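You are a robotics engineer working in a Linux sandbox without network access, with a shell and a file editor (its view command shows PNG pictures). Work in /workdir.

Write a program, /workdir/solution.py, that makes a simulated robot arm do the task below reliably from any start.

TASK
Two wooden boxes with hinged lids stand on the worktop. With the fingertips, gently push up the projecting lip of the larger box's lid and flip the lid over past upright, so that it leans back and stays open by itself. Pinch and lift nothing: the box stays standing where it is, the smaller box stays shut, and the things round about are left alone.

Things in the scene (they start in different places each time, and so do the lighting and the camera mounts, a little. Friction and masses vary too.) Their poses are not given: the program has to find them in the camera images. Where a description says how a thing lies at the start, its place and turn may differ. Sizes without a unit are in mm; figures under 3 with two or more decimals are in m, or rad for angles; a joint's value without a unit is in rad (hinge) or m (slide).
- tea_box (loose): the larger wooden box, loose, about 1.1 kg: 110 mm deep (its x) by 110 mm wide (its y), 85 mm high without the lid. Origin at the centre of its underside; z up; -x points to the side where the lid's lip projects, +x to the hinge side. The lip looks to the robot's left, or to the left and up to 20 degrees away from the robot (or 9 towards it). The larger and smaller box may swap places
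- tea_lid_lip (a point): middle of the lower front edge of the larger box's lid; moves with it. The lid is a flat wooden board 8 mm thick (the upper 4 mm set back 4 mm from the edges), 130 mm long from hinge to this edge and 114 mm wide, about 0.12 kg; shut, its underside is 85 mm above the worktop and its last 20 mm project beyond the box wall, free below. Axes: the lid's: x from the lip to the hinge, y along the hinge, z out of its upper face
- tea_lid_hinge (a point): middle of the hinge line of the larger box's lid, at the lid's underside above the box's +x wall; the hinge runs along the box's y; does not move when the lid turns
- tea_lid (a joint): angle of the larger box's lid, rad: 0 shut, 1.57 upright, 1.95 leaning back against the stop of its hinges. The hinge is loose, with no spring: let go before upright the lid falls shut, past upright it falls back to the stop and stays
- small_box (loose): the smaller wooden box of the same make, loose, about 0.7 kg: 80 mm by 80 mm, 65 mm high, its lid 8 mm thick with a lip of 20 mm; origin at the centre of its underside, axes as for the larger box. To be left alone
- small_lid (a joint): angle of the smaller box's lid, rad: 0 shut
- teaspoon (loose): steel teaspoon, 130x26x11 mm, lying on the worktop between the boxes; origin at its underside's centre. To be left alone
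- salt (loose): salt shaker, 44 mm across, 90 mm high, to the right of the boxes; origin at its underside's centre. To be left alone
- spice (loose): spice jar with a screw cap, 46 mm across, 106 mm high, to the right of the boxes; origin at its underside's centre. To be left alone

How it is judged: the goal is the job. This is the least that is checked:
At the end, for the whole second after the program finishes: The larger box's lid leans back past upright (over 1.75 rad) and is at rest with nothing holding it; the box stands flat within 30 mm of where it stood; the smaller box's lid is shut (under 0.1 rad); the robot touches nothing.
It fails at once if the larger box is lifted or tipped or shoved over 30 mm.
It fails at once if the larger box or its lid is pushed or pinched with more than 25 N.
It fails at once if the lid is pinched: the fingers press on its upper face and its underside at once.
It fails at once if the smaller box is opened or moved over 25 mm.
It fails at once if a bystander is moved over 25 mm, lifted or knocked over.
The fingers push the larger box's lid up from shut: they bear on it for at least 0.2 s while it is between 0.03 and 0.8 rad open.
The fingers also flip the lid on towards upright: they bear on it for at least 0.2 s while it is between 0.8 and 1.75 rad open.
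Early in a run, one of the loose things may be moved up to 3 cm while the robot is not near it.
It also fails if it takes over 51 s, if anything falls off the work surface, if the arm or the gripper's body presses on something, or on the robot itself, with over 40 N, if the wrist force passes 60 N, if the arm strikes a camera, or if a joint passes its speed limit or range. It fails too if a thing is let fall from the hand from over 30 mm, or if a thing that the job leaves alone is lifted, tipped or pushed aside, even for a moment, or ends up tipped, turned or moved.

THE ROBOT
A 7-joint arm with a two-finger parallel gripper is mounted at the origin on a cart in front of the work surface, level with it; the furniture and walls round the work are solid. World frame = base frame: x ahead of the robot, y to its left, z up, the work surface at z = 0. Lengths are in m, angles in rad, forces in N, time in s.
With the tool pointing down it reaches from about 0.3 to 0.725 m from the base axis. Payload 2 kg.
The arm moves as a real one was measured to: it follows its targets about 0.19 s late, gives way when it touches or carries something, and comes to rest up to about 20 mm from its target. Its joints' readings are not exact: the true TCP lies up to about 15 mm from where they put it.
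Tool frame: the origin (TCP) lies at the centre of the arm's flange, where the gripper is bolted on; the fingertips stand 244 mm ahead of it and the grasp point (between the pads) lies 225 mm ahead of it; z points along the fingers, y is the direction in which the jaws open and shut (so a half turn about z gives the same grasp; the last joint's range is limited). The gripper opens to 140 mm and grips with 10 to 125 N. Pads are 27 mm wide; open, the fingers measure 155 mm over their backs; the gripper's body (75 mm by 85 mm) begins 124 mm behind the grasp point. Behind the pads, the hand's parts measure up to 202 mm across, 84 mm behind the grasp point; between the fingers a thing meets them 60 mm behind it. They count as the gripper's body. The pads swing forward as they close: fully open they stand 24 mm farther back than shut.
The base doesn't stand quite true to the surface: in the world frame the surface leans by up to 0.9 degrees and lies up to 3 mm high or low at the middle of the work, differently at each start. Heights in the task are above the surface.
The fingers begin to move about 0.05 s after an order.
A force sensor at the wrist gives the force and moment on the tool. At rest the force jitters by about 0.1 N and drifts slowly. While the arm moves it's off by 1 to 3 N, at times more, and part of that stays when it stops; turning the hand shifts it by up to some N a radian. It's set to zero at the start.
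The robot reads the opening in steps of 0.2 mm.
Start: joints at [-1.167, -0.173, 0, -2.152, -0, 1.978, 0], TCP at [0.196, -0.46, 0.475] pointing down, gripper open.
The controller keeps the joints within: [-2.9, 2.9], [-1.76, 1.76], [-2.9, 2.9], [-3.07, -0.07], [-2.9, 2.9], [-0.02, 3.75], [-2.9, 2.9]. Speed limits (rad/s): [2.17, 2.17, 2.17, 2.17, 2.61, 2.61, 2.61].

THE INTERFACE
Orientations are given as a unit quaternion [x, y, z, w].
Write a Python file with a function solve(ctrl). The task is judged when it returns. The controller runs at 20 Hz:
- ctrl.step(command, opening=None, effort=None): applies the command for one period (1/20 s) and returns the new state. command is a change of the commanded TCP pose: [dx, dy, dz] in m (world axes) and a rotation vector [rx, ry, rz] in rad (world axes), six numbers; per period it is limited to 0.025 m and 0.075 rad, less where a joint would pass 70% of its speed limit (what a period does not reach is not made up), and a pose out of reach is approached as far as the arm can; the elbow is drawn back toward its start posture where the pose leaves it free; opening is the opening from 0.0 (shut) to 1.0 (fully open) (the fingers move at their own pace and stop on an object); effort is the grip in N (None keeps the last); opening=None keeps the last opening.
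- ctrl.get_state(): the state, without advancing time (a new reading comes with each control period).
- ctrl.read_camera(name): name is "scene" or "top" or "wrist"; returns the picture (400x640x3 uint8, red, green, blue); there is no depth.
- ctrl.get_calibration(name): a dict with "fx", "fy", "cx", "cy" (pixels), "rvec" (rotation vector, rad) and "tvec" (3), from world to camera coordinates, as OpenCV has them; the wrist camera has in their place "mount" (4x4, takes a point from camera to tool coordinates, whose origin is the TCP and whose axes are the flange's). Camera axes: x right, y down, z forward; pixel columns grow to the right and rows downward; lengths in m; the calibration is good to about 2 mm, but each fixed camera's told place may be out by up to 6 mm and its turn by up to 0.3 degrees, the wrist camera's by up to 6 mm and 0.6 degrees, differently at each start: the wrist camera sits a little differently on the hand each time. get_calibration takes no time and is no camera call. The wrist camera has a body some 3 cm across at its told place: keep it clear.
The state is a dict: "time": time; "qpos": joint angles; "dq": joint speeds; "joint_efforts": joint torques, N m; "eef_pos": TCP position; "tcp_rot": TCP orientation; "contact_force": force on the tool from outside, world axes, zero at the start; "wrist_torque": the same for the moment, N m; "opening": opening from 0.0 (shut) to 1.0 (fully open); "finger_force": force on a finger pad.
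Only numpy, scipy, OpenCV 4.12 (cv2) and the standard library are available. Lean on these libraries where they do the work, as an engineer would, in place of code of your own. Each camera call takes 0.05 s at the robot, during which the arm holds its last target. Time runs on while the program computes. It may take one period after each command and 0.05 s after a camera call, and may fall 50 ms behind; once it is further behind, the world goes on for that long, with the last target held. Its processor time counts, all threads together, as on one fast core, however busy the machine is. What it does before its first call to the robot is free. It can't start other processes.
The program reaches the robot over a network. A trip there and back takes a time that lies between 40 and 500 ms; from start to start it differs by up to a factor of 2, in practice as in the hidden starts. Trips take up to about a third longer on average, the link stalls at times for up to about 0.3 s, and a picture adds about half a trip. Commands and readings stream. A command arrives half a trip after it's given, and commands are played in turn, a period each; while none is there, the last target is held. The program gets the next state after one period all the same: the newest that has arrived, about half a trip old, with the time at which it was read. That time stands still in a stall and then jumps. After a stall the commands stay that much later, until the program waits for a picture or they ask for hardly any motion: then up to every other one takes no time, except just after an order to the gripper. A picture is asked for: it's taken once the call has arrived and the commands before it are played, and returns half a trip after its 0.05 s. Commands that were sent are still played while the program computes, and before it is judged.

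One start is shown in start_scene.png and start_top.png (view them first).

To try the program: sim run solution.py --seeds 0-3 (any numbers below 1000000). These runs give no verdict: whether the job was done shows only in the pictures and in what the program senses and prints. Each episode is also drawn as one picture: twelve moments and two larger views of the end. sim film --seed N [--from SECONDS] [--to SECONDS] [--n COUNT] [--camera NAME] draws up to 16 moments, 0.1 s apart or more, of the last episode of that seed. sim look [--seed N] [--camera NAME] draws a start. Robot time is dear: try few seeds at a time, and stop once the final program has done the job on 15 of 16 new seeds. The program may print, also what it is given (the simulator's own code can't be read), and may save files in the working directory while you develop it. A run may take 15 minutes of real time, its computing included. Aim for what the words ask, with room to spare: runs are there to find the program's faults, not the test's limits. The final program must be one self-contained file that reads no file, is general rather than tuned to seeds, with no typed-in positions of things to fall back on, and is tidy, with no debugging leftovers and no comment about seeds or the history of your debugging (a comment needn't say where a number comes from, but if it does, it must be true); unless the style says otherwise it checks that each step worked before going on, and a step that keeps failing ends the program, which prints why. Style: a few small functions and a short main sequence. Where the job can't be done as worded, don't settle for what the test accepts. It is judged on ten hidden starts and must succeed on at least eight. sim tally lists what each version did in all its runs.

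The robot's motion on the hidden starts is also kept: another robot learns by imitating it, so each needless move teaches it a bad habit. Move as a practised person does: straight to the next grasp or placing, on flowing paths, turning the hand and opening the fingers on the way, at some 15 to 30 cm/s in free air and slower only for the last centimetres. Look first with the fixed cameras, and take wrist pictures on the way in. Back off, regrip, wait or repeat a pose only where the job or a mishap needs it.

View /workdir/start_scene.png

View /workdir/start_top.png

```bash
cd /workdir; ls -la; sim --help; sim run --help; sim look --help; sim film --help; nproc; python3 -c "import numpy, scipy, cv2; print(numpy.__version__, scipy.__version__, cv2.__version__)"; pip list 2>/dev/null
```

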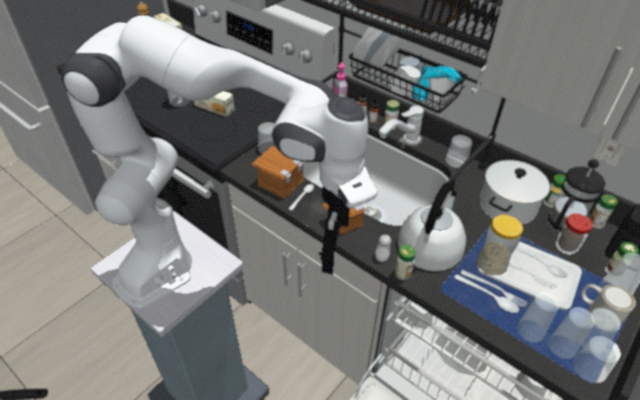

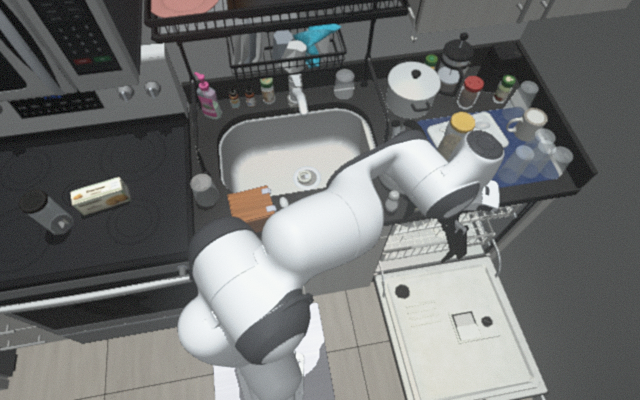

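```text
total 872
drwxr-xr-x  3 agent agent   4096 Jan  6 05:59 .
drwxr-xr-x 23 root  root    4096 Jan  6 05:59 ..
drwxr-xr-x  2 agent agent   4096 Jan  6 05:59 pics
-rw-r--r--  1 agent agent 432417 Jan  1  1970 start_scene.png
-rw-r--r--  1 agent agent 445130 Jan  1  1970 start_top.png
usage: sim [-h] {run,look,film,tally} ...

positional arguments:
  {run,look,film,tally}

options:
  -h, --help            show this help message and exit
usage: sim run [-h] [--seeds SEEDS] [--film] program

positional arguments:
  program

options:
  -h, --help     show this help message and exit
  --seeds SEEDS
  --film
usage: sim look [-h] [--seed SEED] [--camera CAMERA]

options:
  -h, --help       show this help message and exit
  --seed SEED
  --camera CAMERA
usage: sim film [-h] [--seed SEED] [--from START] [--to STOP] [--n N]
                [--camera CAMERA]

options:
  -h, --help       show this help message and exit
  --seed SEED
  --from START
  --to STOP
  --n N
  --camera CAMERA
4
2.3.5 1.16.1 4.12.0
```

```bash
cd /workdir; for s in 0 1 2 3; do for c in scene top wrist; do sim look --seed $s --camera $c; done; done; ls pics; sim tally
```

```text
picture: /workdir/pics/look_1.png
picture: /workdir/pics/look_2.png
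picture: /workdir/pics/look_3.png
picture: /workdir/pics/look_4.png
picture: /workdir/pics/look_5.png
picture: /workdir/pics/look_6.png
picture: /workdir/pics/look_7.png
picture: /workdir/pics/look_8.png
picture: /workdir/pics/look_9.png
picture: /workdir/pics/look_10.png
picture: /workdir/pics/look_11.png
picture: /workdir/pics/look_12.png
look_1.png
look_10.png
look_11.png
look_12.png
look_2.png
look_3.png
look_4.png
look_5.png
look_6.png
look_7.png
look_8.png
look_9.png
no runs yet
```

```bash
cd /workdir; python3 -c "
import cv2,numpy as np
im=[cv2.imread(f'pics/look_{i}.png') for i in range(1,13)]
print(im[0].shape)
cv2.imwrite('m.png',np.vstack([np.hstack(im[3*i:3*i+3]) for i in range(4)]))"
```

View /workdir/m.png

```text
(400, 640, 3)
```

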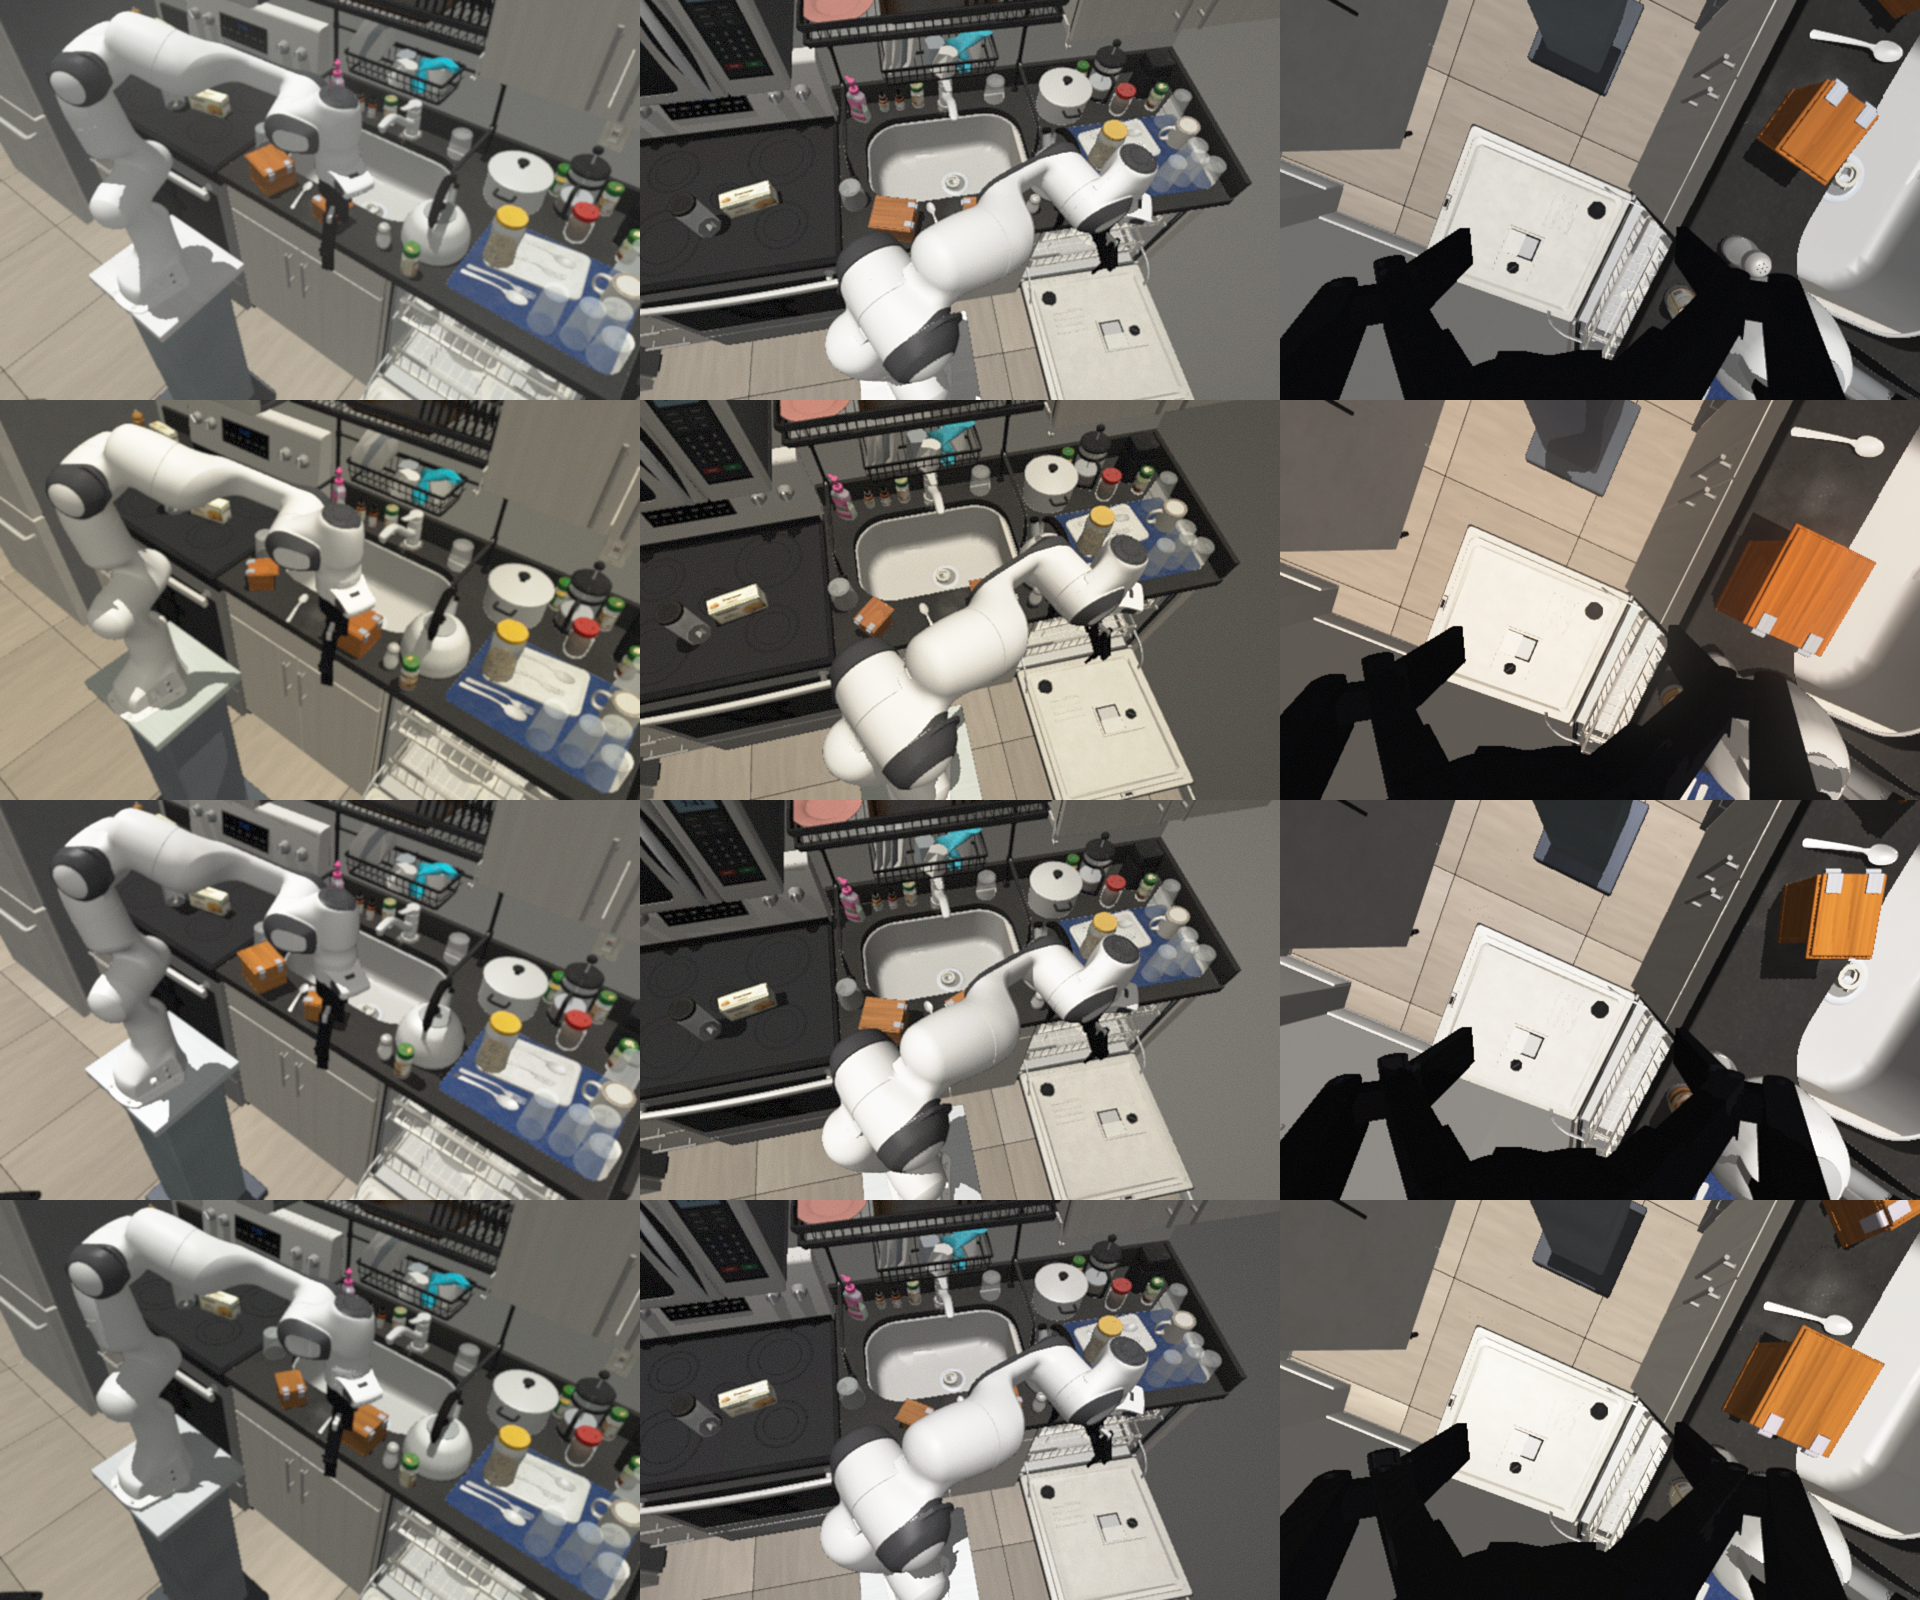

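```bash
cd /workdir; mkdir -p data; cat > probe0.py <<'E'
import numpy as np, cv2, pickle, time, os
def solve(ctrl):
    s=ctrl.get_state(); print(s)
    d={'s':s}
    for n in ('scene','top','wrist'):
        d[n]=(ctrl.read_camera(n),ctrl.get_calibration(n)); print(n,d[n][1],ctrl.get_state()['time'])
    k=len(os.listdir('/workdir/data'))
    pickle.dump(d,open(f'/workdir/data/p0_{k}.pkl','wb'))
    for i in range(6):
        print(ctrl.step([0]*6)['time'])
E
sim run probe0.py --seeds 0-1; ls data pics
```

```text
seed 0: ran (2.17 s)
  peaks (forces smoothed over 0.04 s; joint_speed as a share of its limit): {'wrist_N': 0.04, 'joint_speed': 0.0}
  printed:
    {'time': 0.0, 'qpos': array([-1.16700767e+00, -1.70590073e-01,  1.47569619e-05, -2.15259364e+00,
           -1.79945868e-07,  1.97839819e+00,  1.44676542e-05]), 'dq': array([-0.00369811, -0.00115465, -0.0029889 ,  0.00056592,  0.00193701,
            0.00561677,  0.00046777]), 'joint_efforts': array([ -0.10119713, -26.02356235,  -0.27363772,  24.23868845,
             0.64729541,   2.64986114,  -0.02700557]), 'eef_pos': array([ 0.19655261, -0.46000429,  0.47326781]), 'tcp_rot': array([ 0.83453602, -0.55095044, -0.00150516, -0.00099206]), 'contact_force': array([0., 0., 0.]), 'wrist_torque': array([-0.00152784, -0.00098826, -0.00229811]), 'finger_force': 0.0, 'opening': 0.9999428571428571}
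    scene {'fx': 507.0987088102412, 'fy': 507.0987088102412, 'cx': 320.9433041151825, 'cy': 196.8276632270997, 'rvec': array([ 2.12972553, -1.0463934 ,  0.40532767]), 'tvec': array([-0.43686934,  0.21015187,  1.44427094])} 0.1333
    top {'fx': 416.6909437897009, 'fy': 416.6909437897009, 'cx': 317.6974179914218, 'cy': 205.68746074505037, 'rvec': array([ 1.78935838, -2.11550363,  0.52806554]), 'tvec': array([-0.1099484 ,  0.46806737,  1.15688154])} 0.3
    wrist {'fx': 302.4504929416518, 'fy': 302.4504929416518, 'cx': 313.7533318471874, 'cy': 202.19967217555137, 'mount': array([[-2.04038989e-04,  9.78678082e-01,  2.05400025e-01,
            -6.71024008e-02],
           [-9.99999979e-01, -1.98037406e-04, -4.97766067e-05,
            -1.47769251e-02],
           [-8.03838571e-06, -2.05400031e-01,  9.78678102e-01,
             1.95346985e-02],
           [ 0.00000000e+00,  0.00000000e+00,  0.00000000e+00,
             1.00000000e+00]])} 0.475
    0.525
    0.575
    0.625
    0.675
    0.725
    0.775
seed 1: ran (2.33 s)
  peaks (forces smoothed over 0.04 s; joint_speed as a share of its limit): {'wrist_N': 0.05, 'joint_speed': 0.0}
  printed:
    {'time': 0.0, 'qpos': array([-1.16699847e+00, -1.70591497e-01,  1.79300507e-06, -2.15260678e+00,
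            2.55323977e-06,  1.97842251e+00, -3.88468545e-06]), 'dq': array([-0.00297067, -0.00026258,  0.00364195,  0.00339636,  0.00188287,
            0.00297665,  0.00151093]), 'joint_efforts': array([  0.29000248, -26.10424665,   0.18611193,  24.24286371,
             0.68060862,   2.64856336,  -0.02857516]), 'eef_pos': array([ 0.19655083, -0.46000503,  0.47326445]), 'tcp_rot': array([ 0.8345398 , -0.55094473, -0.00149859, -0.00099057]), 'contact_force': array([0., 0., 0.]), 'wrist_torque': array([ 0.0022678 , -0.00518863,  0.00153511]), 'finger_force': 0.0, 'opening': 0.9999428571428571}
    scene {'fx': 507.0987088102412, 'fy': 507.0987088102412, 'cx': 320.9433041151825, 'cy': 196.8276632270997, 'rvec': array([ 2.15119901, -1.02603332,  0.41890521]), 'tvec': array([-0.44473727,  0.2294459 ,  1.42556889])} 0.1667
    top {'fx': 416.6909437897009, 'fy': 416.6909437897009, 'cx': 317.6974179914218, 'cy': 205.68746074505037, 'rvec': array([ 1.75773841, -2.18165224,  0.50472816]), 'tvec': array([-0.10831076,  0.44830502,  1.16178228])} 0.3833
    wrist {'fx': 302.4504929416518, 'fy': 302.4504929416518, 'cx': 313.7533318471874, 'cy': 202.19967217555137, 'mount': array([[-2.04038989e-04,  9.78678082e-01,  2.05400025e-01,
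            -6.71018631e-02],
           [-9.99999979e-01, -1.98037406e-04, -4.97766067e-05,
            -1.47801914e-02],
           [-8.03838571e-06, -2.05400031e-01,  9.78678102e-01,
             1.95302188e-02],
           [ 0.00000000e+00,  0.00000000e+00,  0.00000000e+00,
             1.00000000e+00]])} 0.6
    0.65
    0.7
    0.7583
    0.8
    0.85
    0.9
seed 0 drawn, picture: /workdir/pics/film_2_0.png
seed 1 drawn, picture: /workdir/pics/film_2_1.png
2 run
data:
p0_0.pkl
p0_1.pkl

pics:
film_2_0.png
film_2_1.png
look_1.png
look_10.png
look_11.png
look_12.png
look_2.png
look_3.png
look_4.png
look_5.png
look_6.png
look_7.png
look_8.png
look_9.png
```

View /workdir/pics/film_2_0.png

```bash
cd /workdir; cat > util.py <<'E'
import numpy as np, cv2, pickle
from scipy.spatial.transform import Rotation as R
def cam_of(cal,s=None):
    K=np.array([[cal['fx'],0,cal['cx']],[0,cal['fy'],cal['cy']],[0,0,1]])
    if 'mount' in cal:
        T=np.eye(4);T[:3,:3]=R.from_quat(s['tcp_rot']).as_matrix();T[:3,3]=s['eef_pos']
        T=T@cal['mount']; return K,T[:3,:3],T[:3,3]
    Rw=R.from_rotvec(cal['rvec']).as_matrix().T
    return K,Rw,-Rw@cal['tvec']
def proj(cam,P):
    K,Rw,c=cam; q=(np.asarray(P)-c)@Rw@K.T; return q[...,:2]/q[...,2:]
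def ortho(im,cam,z,x=(0.2,0.9),y=(-0.6,0.6),res=0.001):
    xs=np.arange(x[1],x[0],-res);ys=np.arange(y[1],y[0],-res)
    X,Y=np.meshgrid(xs,ys,indexing='ij')
    uv=proj(cam,np.stack([X,Y,X*0+z],-1)).astype(np.float32)
    o=cv2.remap(im,uv[...,0],uv[...,1],cv2.INTER_CUBIC)
    for g in np.arange(-1,1,.1):
        r=int((x[1]-g)/res);c=int((y[1]-g)/res)
        cv2.line(o,(0,r),(o.shape[1],r),(0,255,0),1);cv2.line(o,(c,0),(c,o.shape[0]),(0,255,0),1)
        cv2.putText(o,'%.1f'%g,(0,r),0,.4,(255,255,0));cv2.putText(o,'%.1f'%g,(c,12),0,.4,(255,255,0))
    return o
E
python3 -c "
from util import *
rows=[]
for k in (0,1):
  d=pickle.load(open(f'data/p0_{k}.pkl','rb'));r=[]
  for n in ('scene','top','wrist'):
    cam=cam_of(d[n][1],d['s']);print(n,cam[2])
    r.append(ortho(d[n][0],cam,0,x=(.25,.85),y=(-.5,.5)))
  rows.append(np.vstack(r))
cv2.imwrite('m.png',np.hstack(rows)[...,::-1])"
```

View /workdir/m.png

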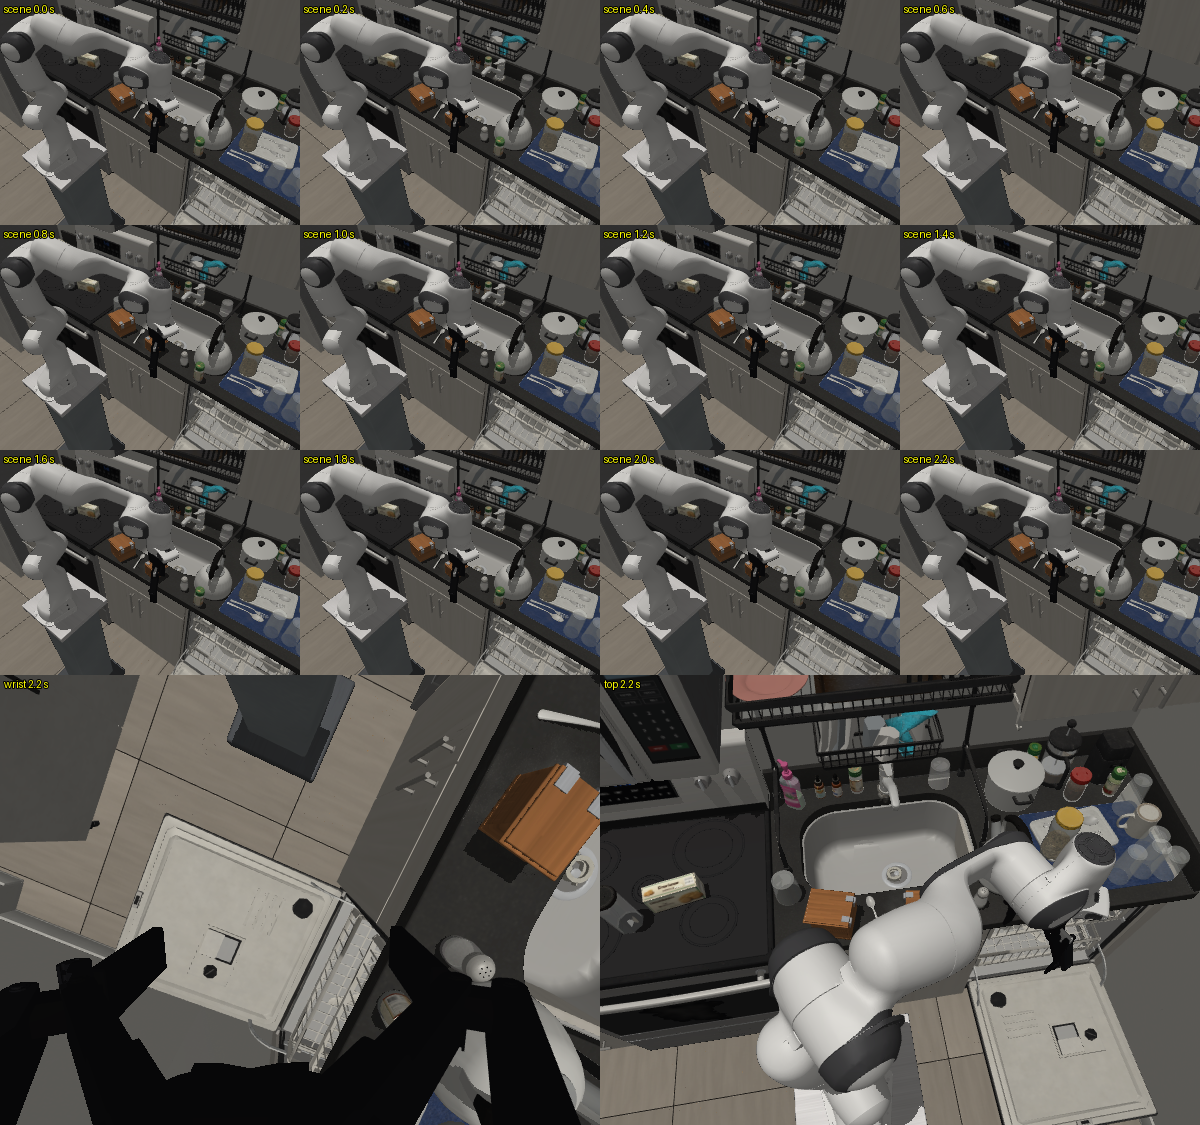

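```text
scene [-0.40694817 -0.92722088  1.13824065]
top [-0.15321428 -0.09236178  1.23997794]
wrist [ 0.18374873 -0.39242806  0.45397513]
scene [-0.37679481 -0.89836512  1.15483727]
top [-0.13841772 -0.09169034  1.23890277]
wrist [ 0.18374942 -0.39242838  0.45397547]
```

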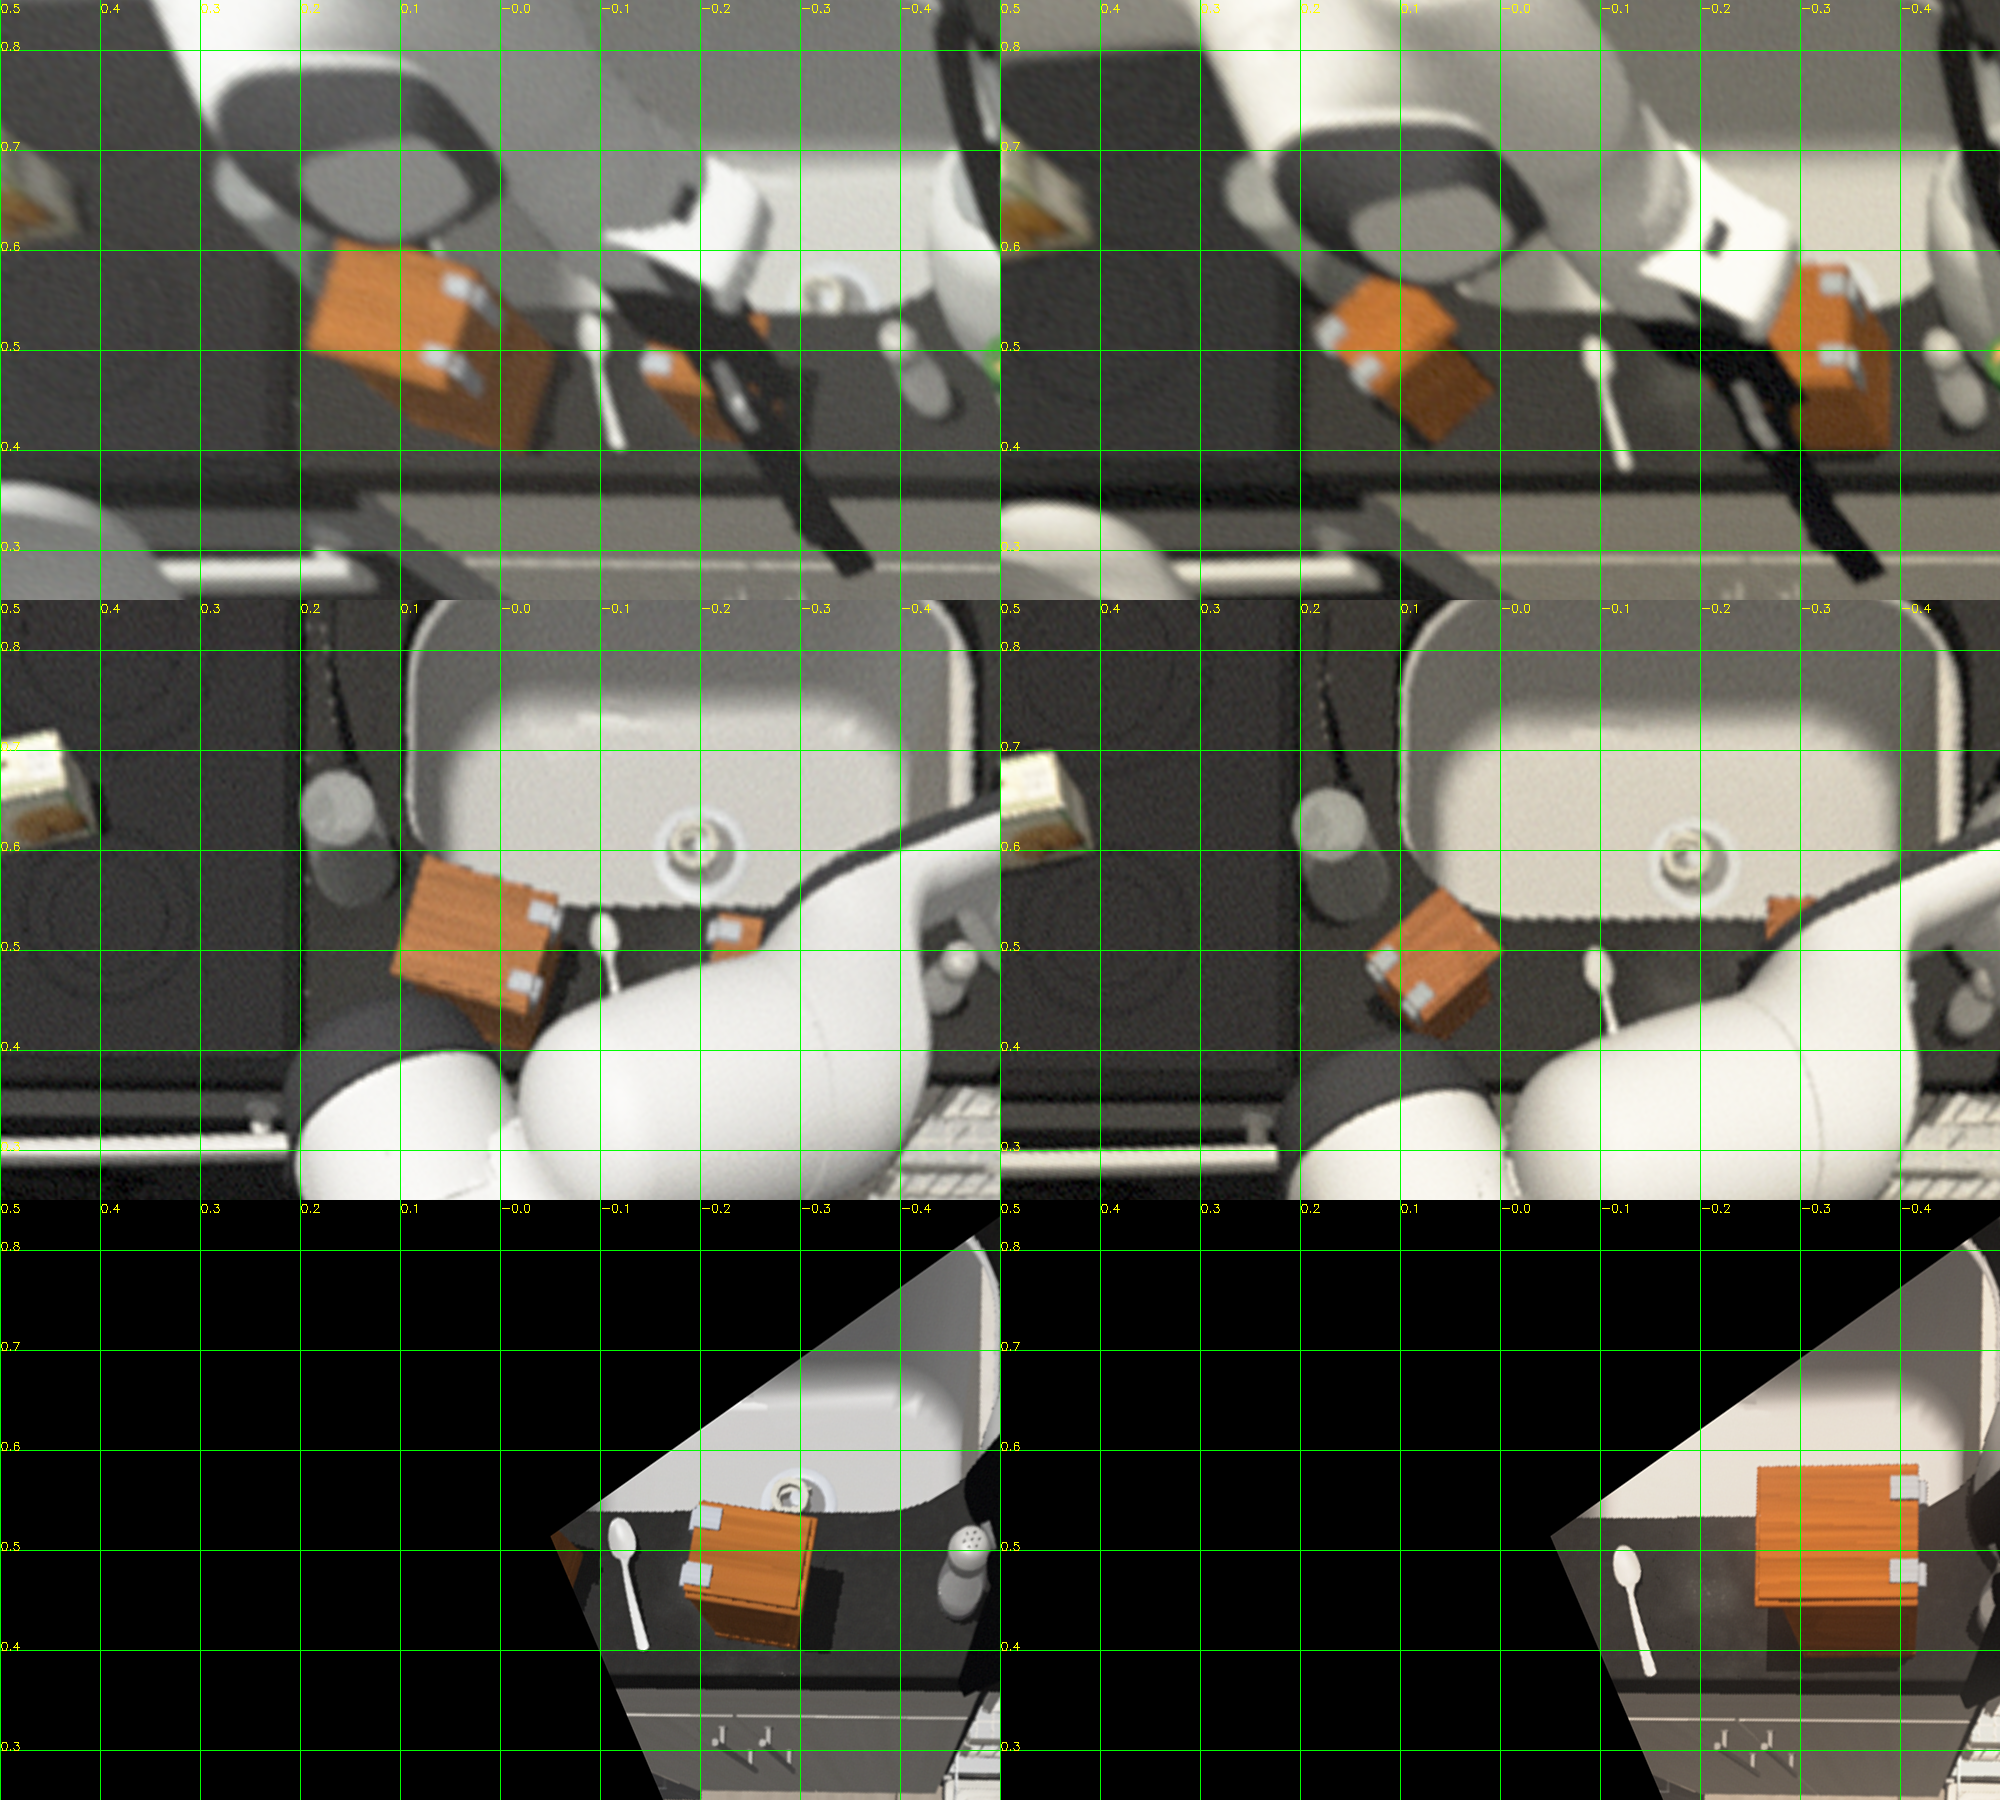

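```bash
cd /workdir; for s in 4 5 6 7 8 9 10 11; do for c in scene top wrist; do sim look --seed $s --camera $c >/dev/null; done; done; python3 -c "
import cv2,numpy as np
im=[cv2.imread(f'pics/look_{i}.png') for i in range(1,37)]
t=[]
for i in range(12):
  a=cv2.resize(im[3*i][110:290,210:450],None,fx=1.39,fy=1.39)[:250,:330];b=cv2.resize(im[3*i+1][130:280,170:410],None,fx=1.67,fy=1.67)[:250,:400];c=im[3*i+2][:250,390:]
  t.append(np.hstack([a,b,c]))
cv2.imwrite('m.png',np.vstack([np.hstack(t[2*i:2*i+2]) for i in range(6)]))
cv2.imwrite('m2.png',cv2.resize(np.hstack([im[5][100:330,380:640],im[5][100:330,60:320]]),None,fx=3.5,fy=3.5,interpolation=cv2.INTER_NEAREST))
"
```

View /workdir/m.png

View /workdir/m2.png

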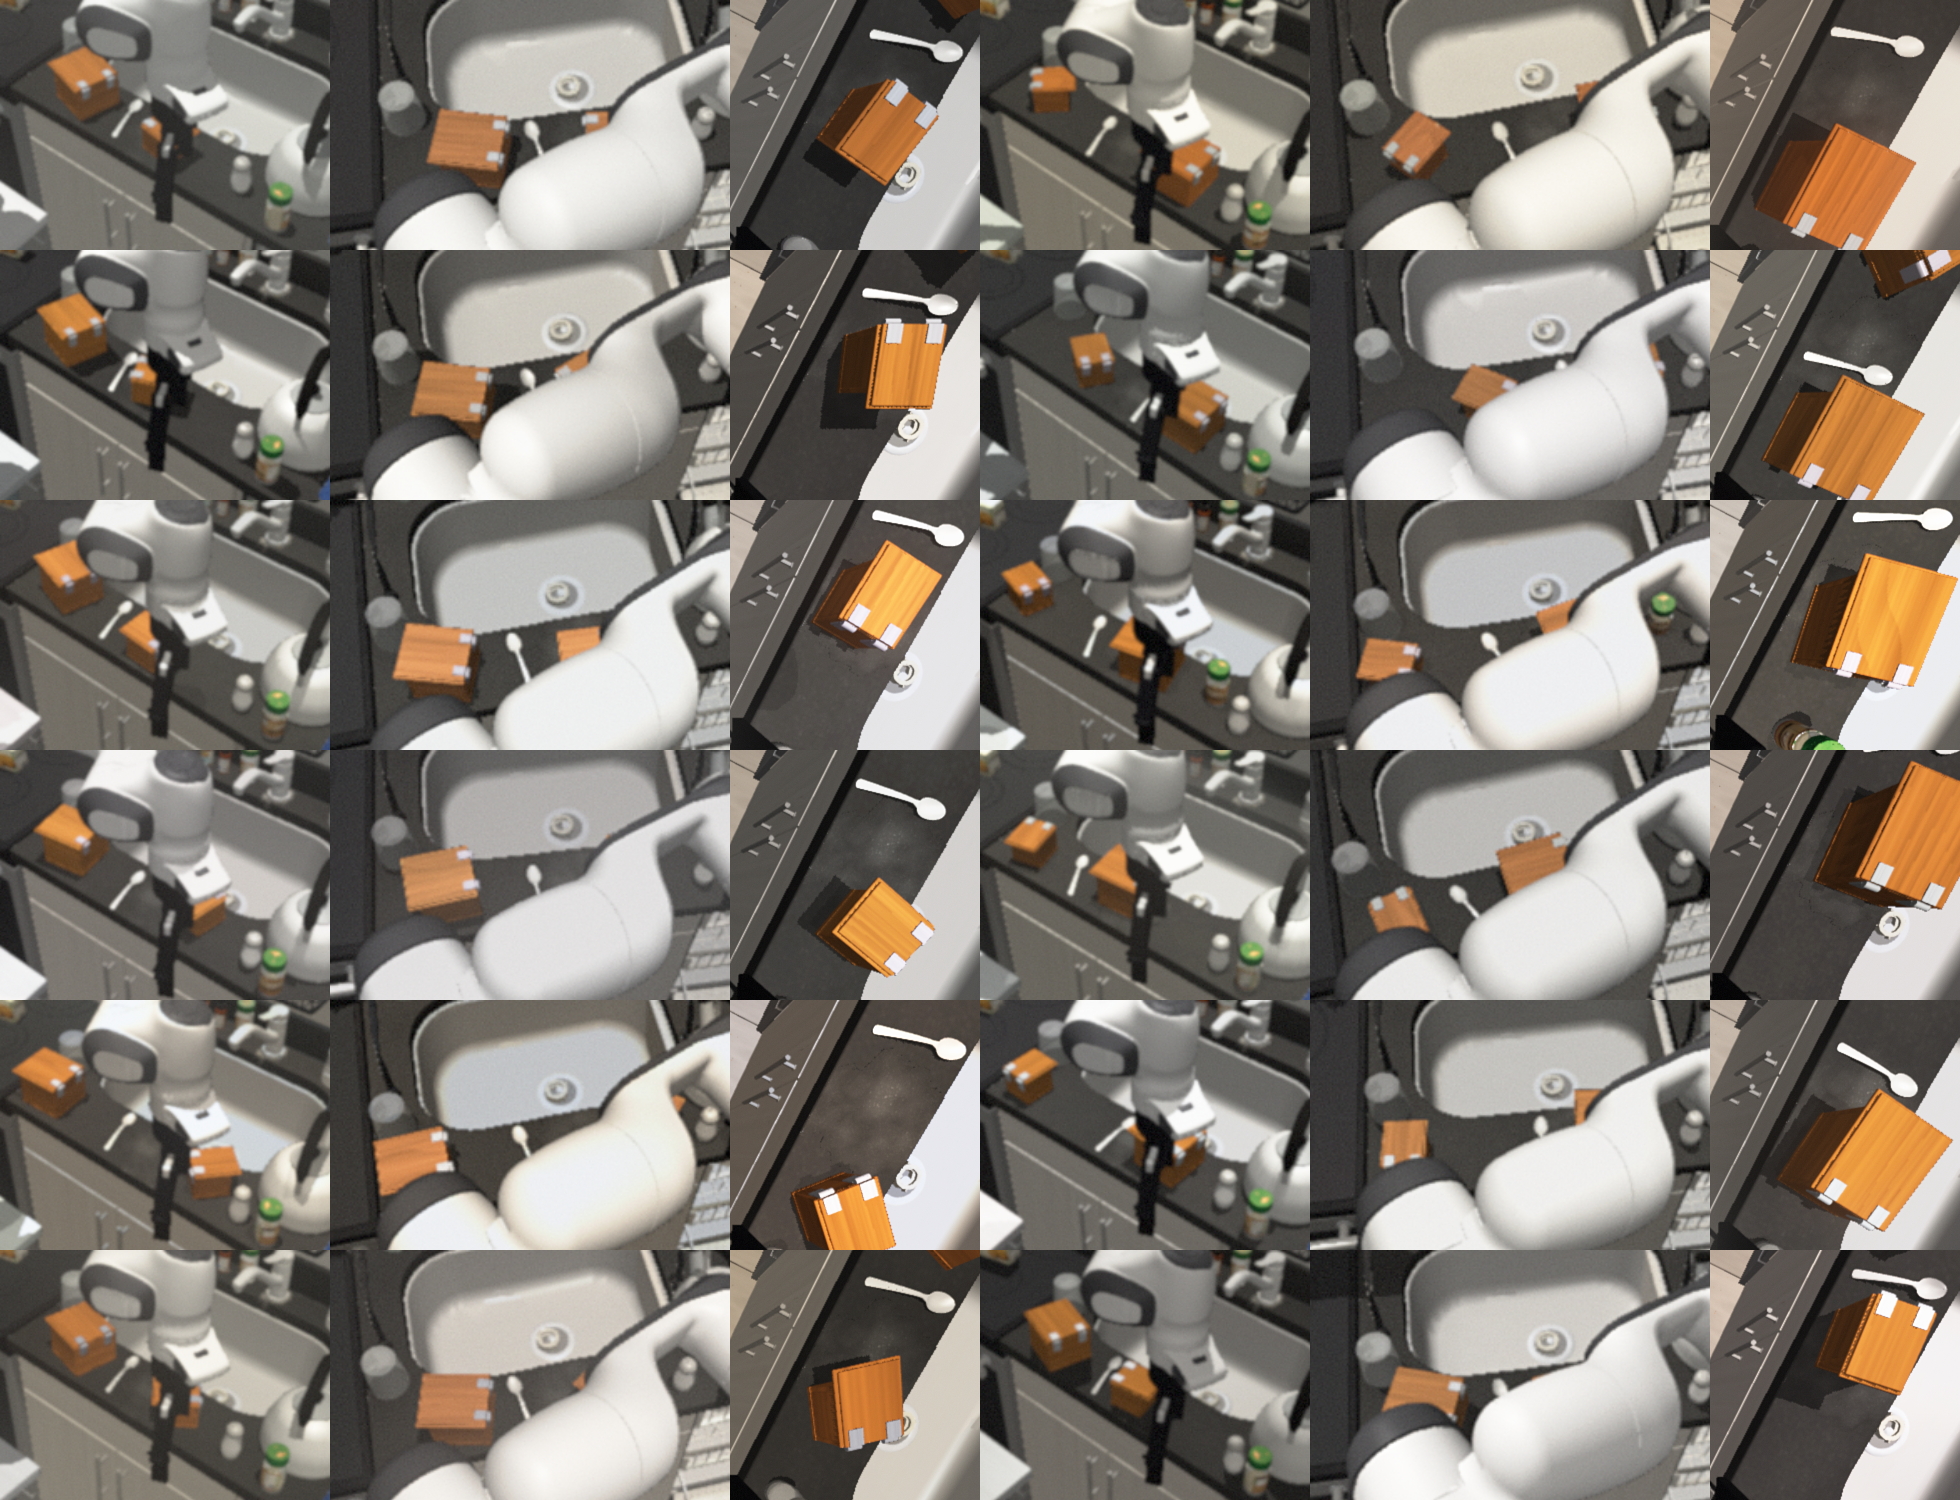

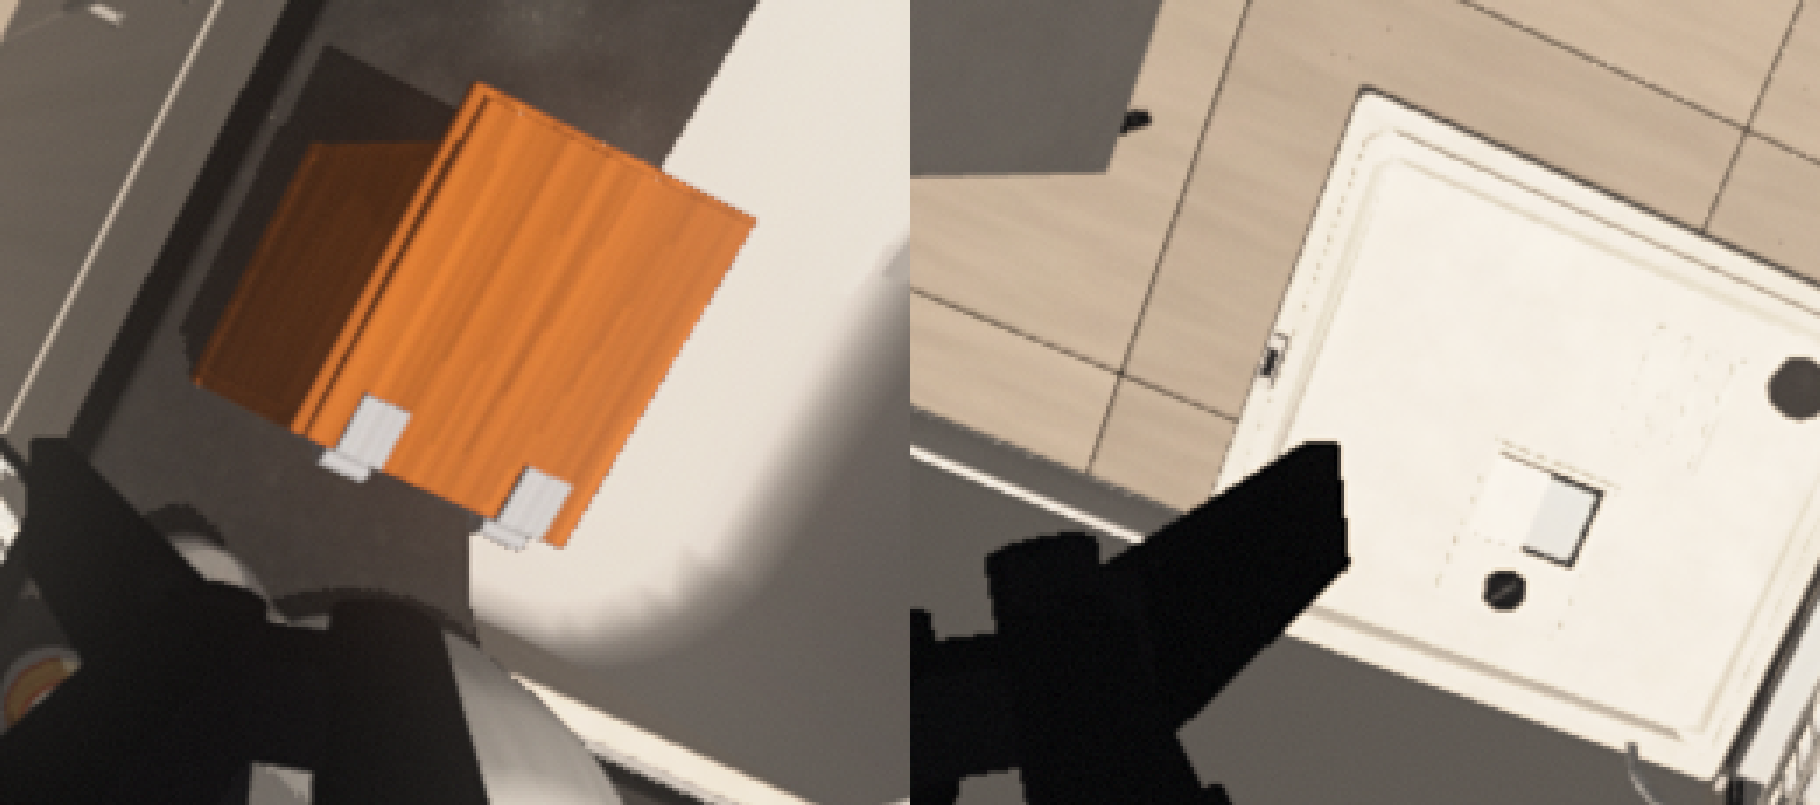

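```bash
cd /workdir; cat > t1.py <<'E'
from util import *
d=pickle.load(open('data/p0_0.pkl','rb'));cal=d['wrist'][1]
M=cal['mount'];cam=(cam_of(cal,d['s'])[0],M[:3,:3],M[:3,3])
P=np.array([[a,b,.220] for b in (.07,-.07) for a in (-.0135,.0135)])
uv=proj(cam,P);print(uv)
t=[]
for i in range(12):
    im=cv2.imread(f'pics/look_{3*i+3}.png')
    r=[]
    for x0 in (150,370):
        c=cv2.resize(im[205:285,x0:x0+60],None,fx=5,fy=5,interpolation=cv2.INTER_NEAREST)
        c=(255*(c/255.)**.5).astype(np.uint8)
        for p in uv: cv2.circle(c,(int((p[0]-x0+.5)*5),int((p[1]-205+.5)*5)),3,(0,0,255),-1)
        r.append(c)
    t.append(np.hstack(r))
cv2.imwrite('m.png',np.vstack([np.hstack(t[3*i:3*i+3]) for i in range(4)]))
print(np.abs(cv2.imread('pics/look_3.png')[...,::-1].astype(int)-d['wrist'][0]).mean())
E
python3 t1.py
```

View /workdir/m.png

```text
[[189.98391065 218.64659313]
 [193.20251659 255.78460318]
 [394.34287676 218.68650988]
 [392.23429459 255.82226294]]
1.1537578125
```

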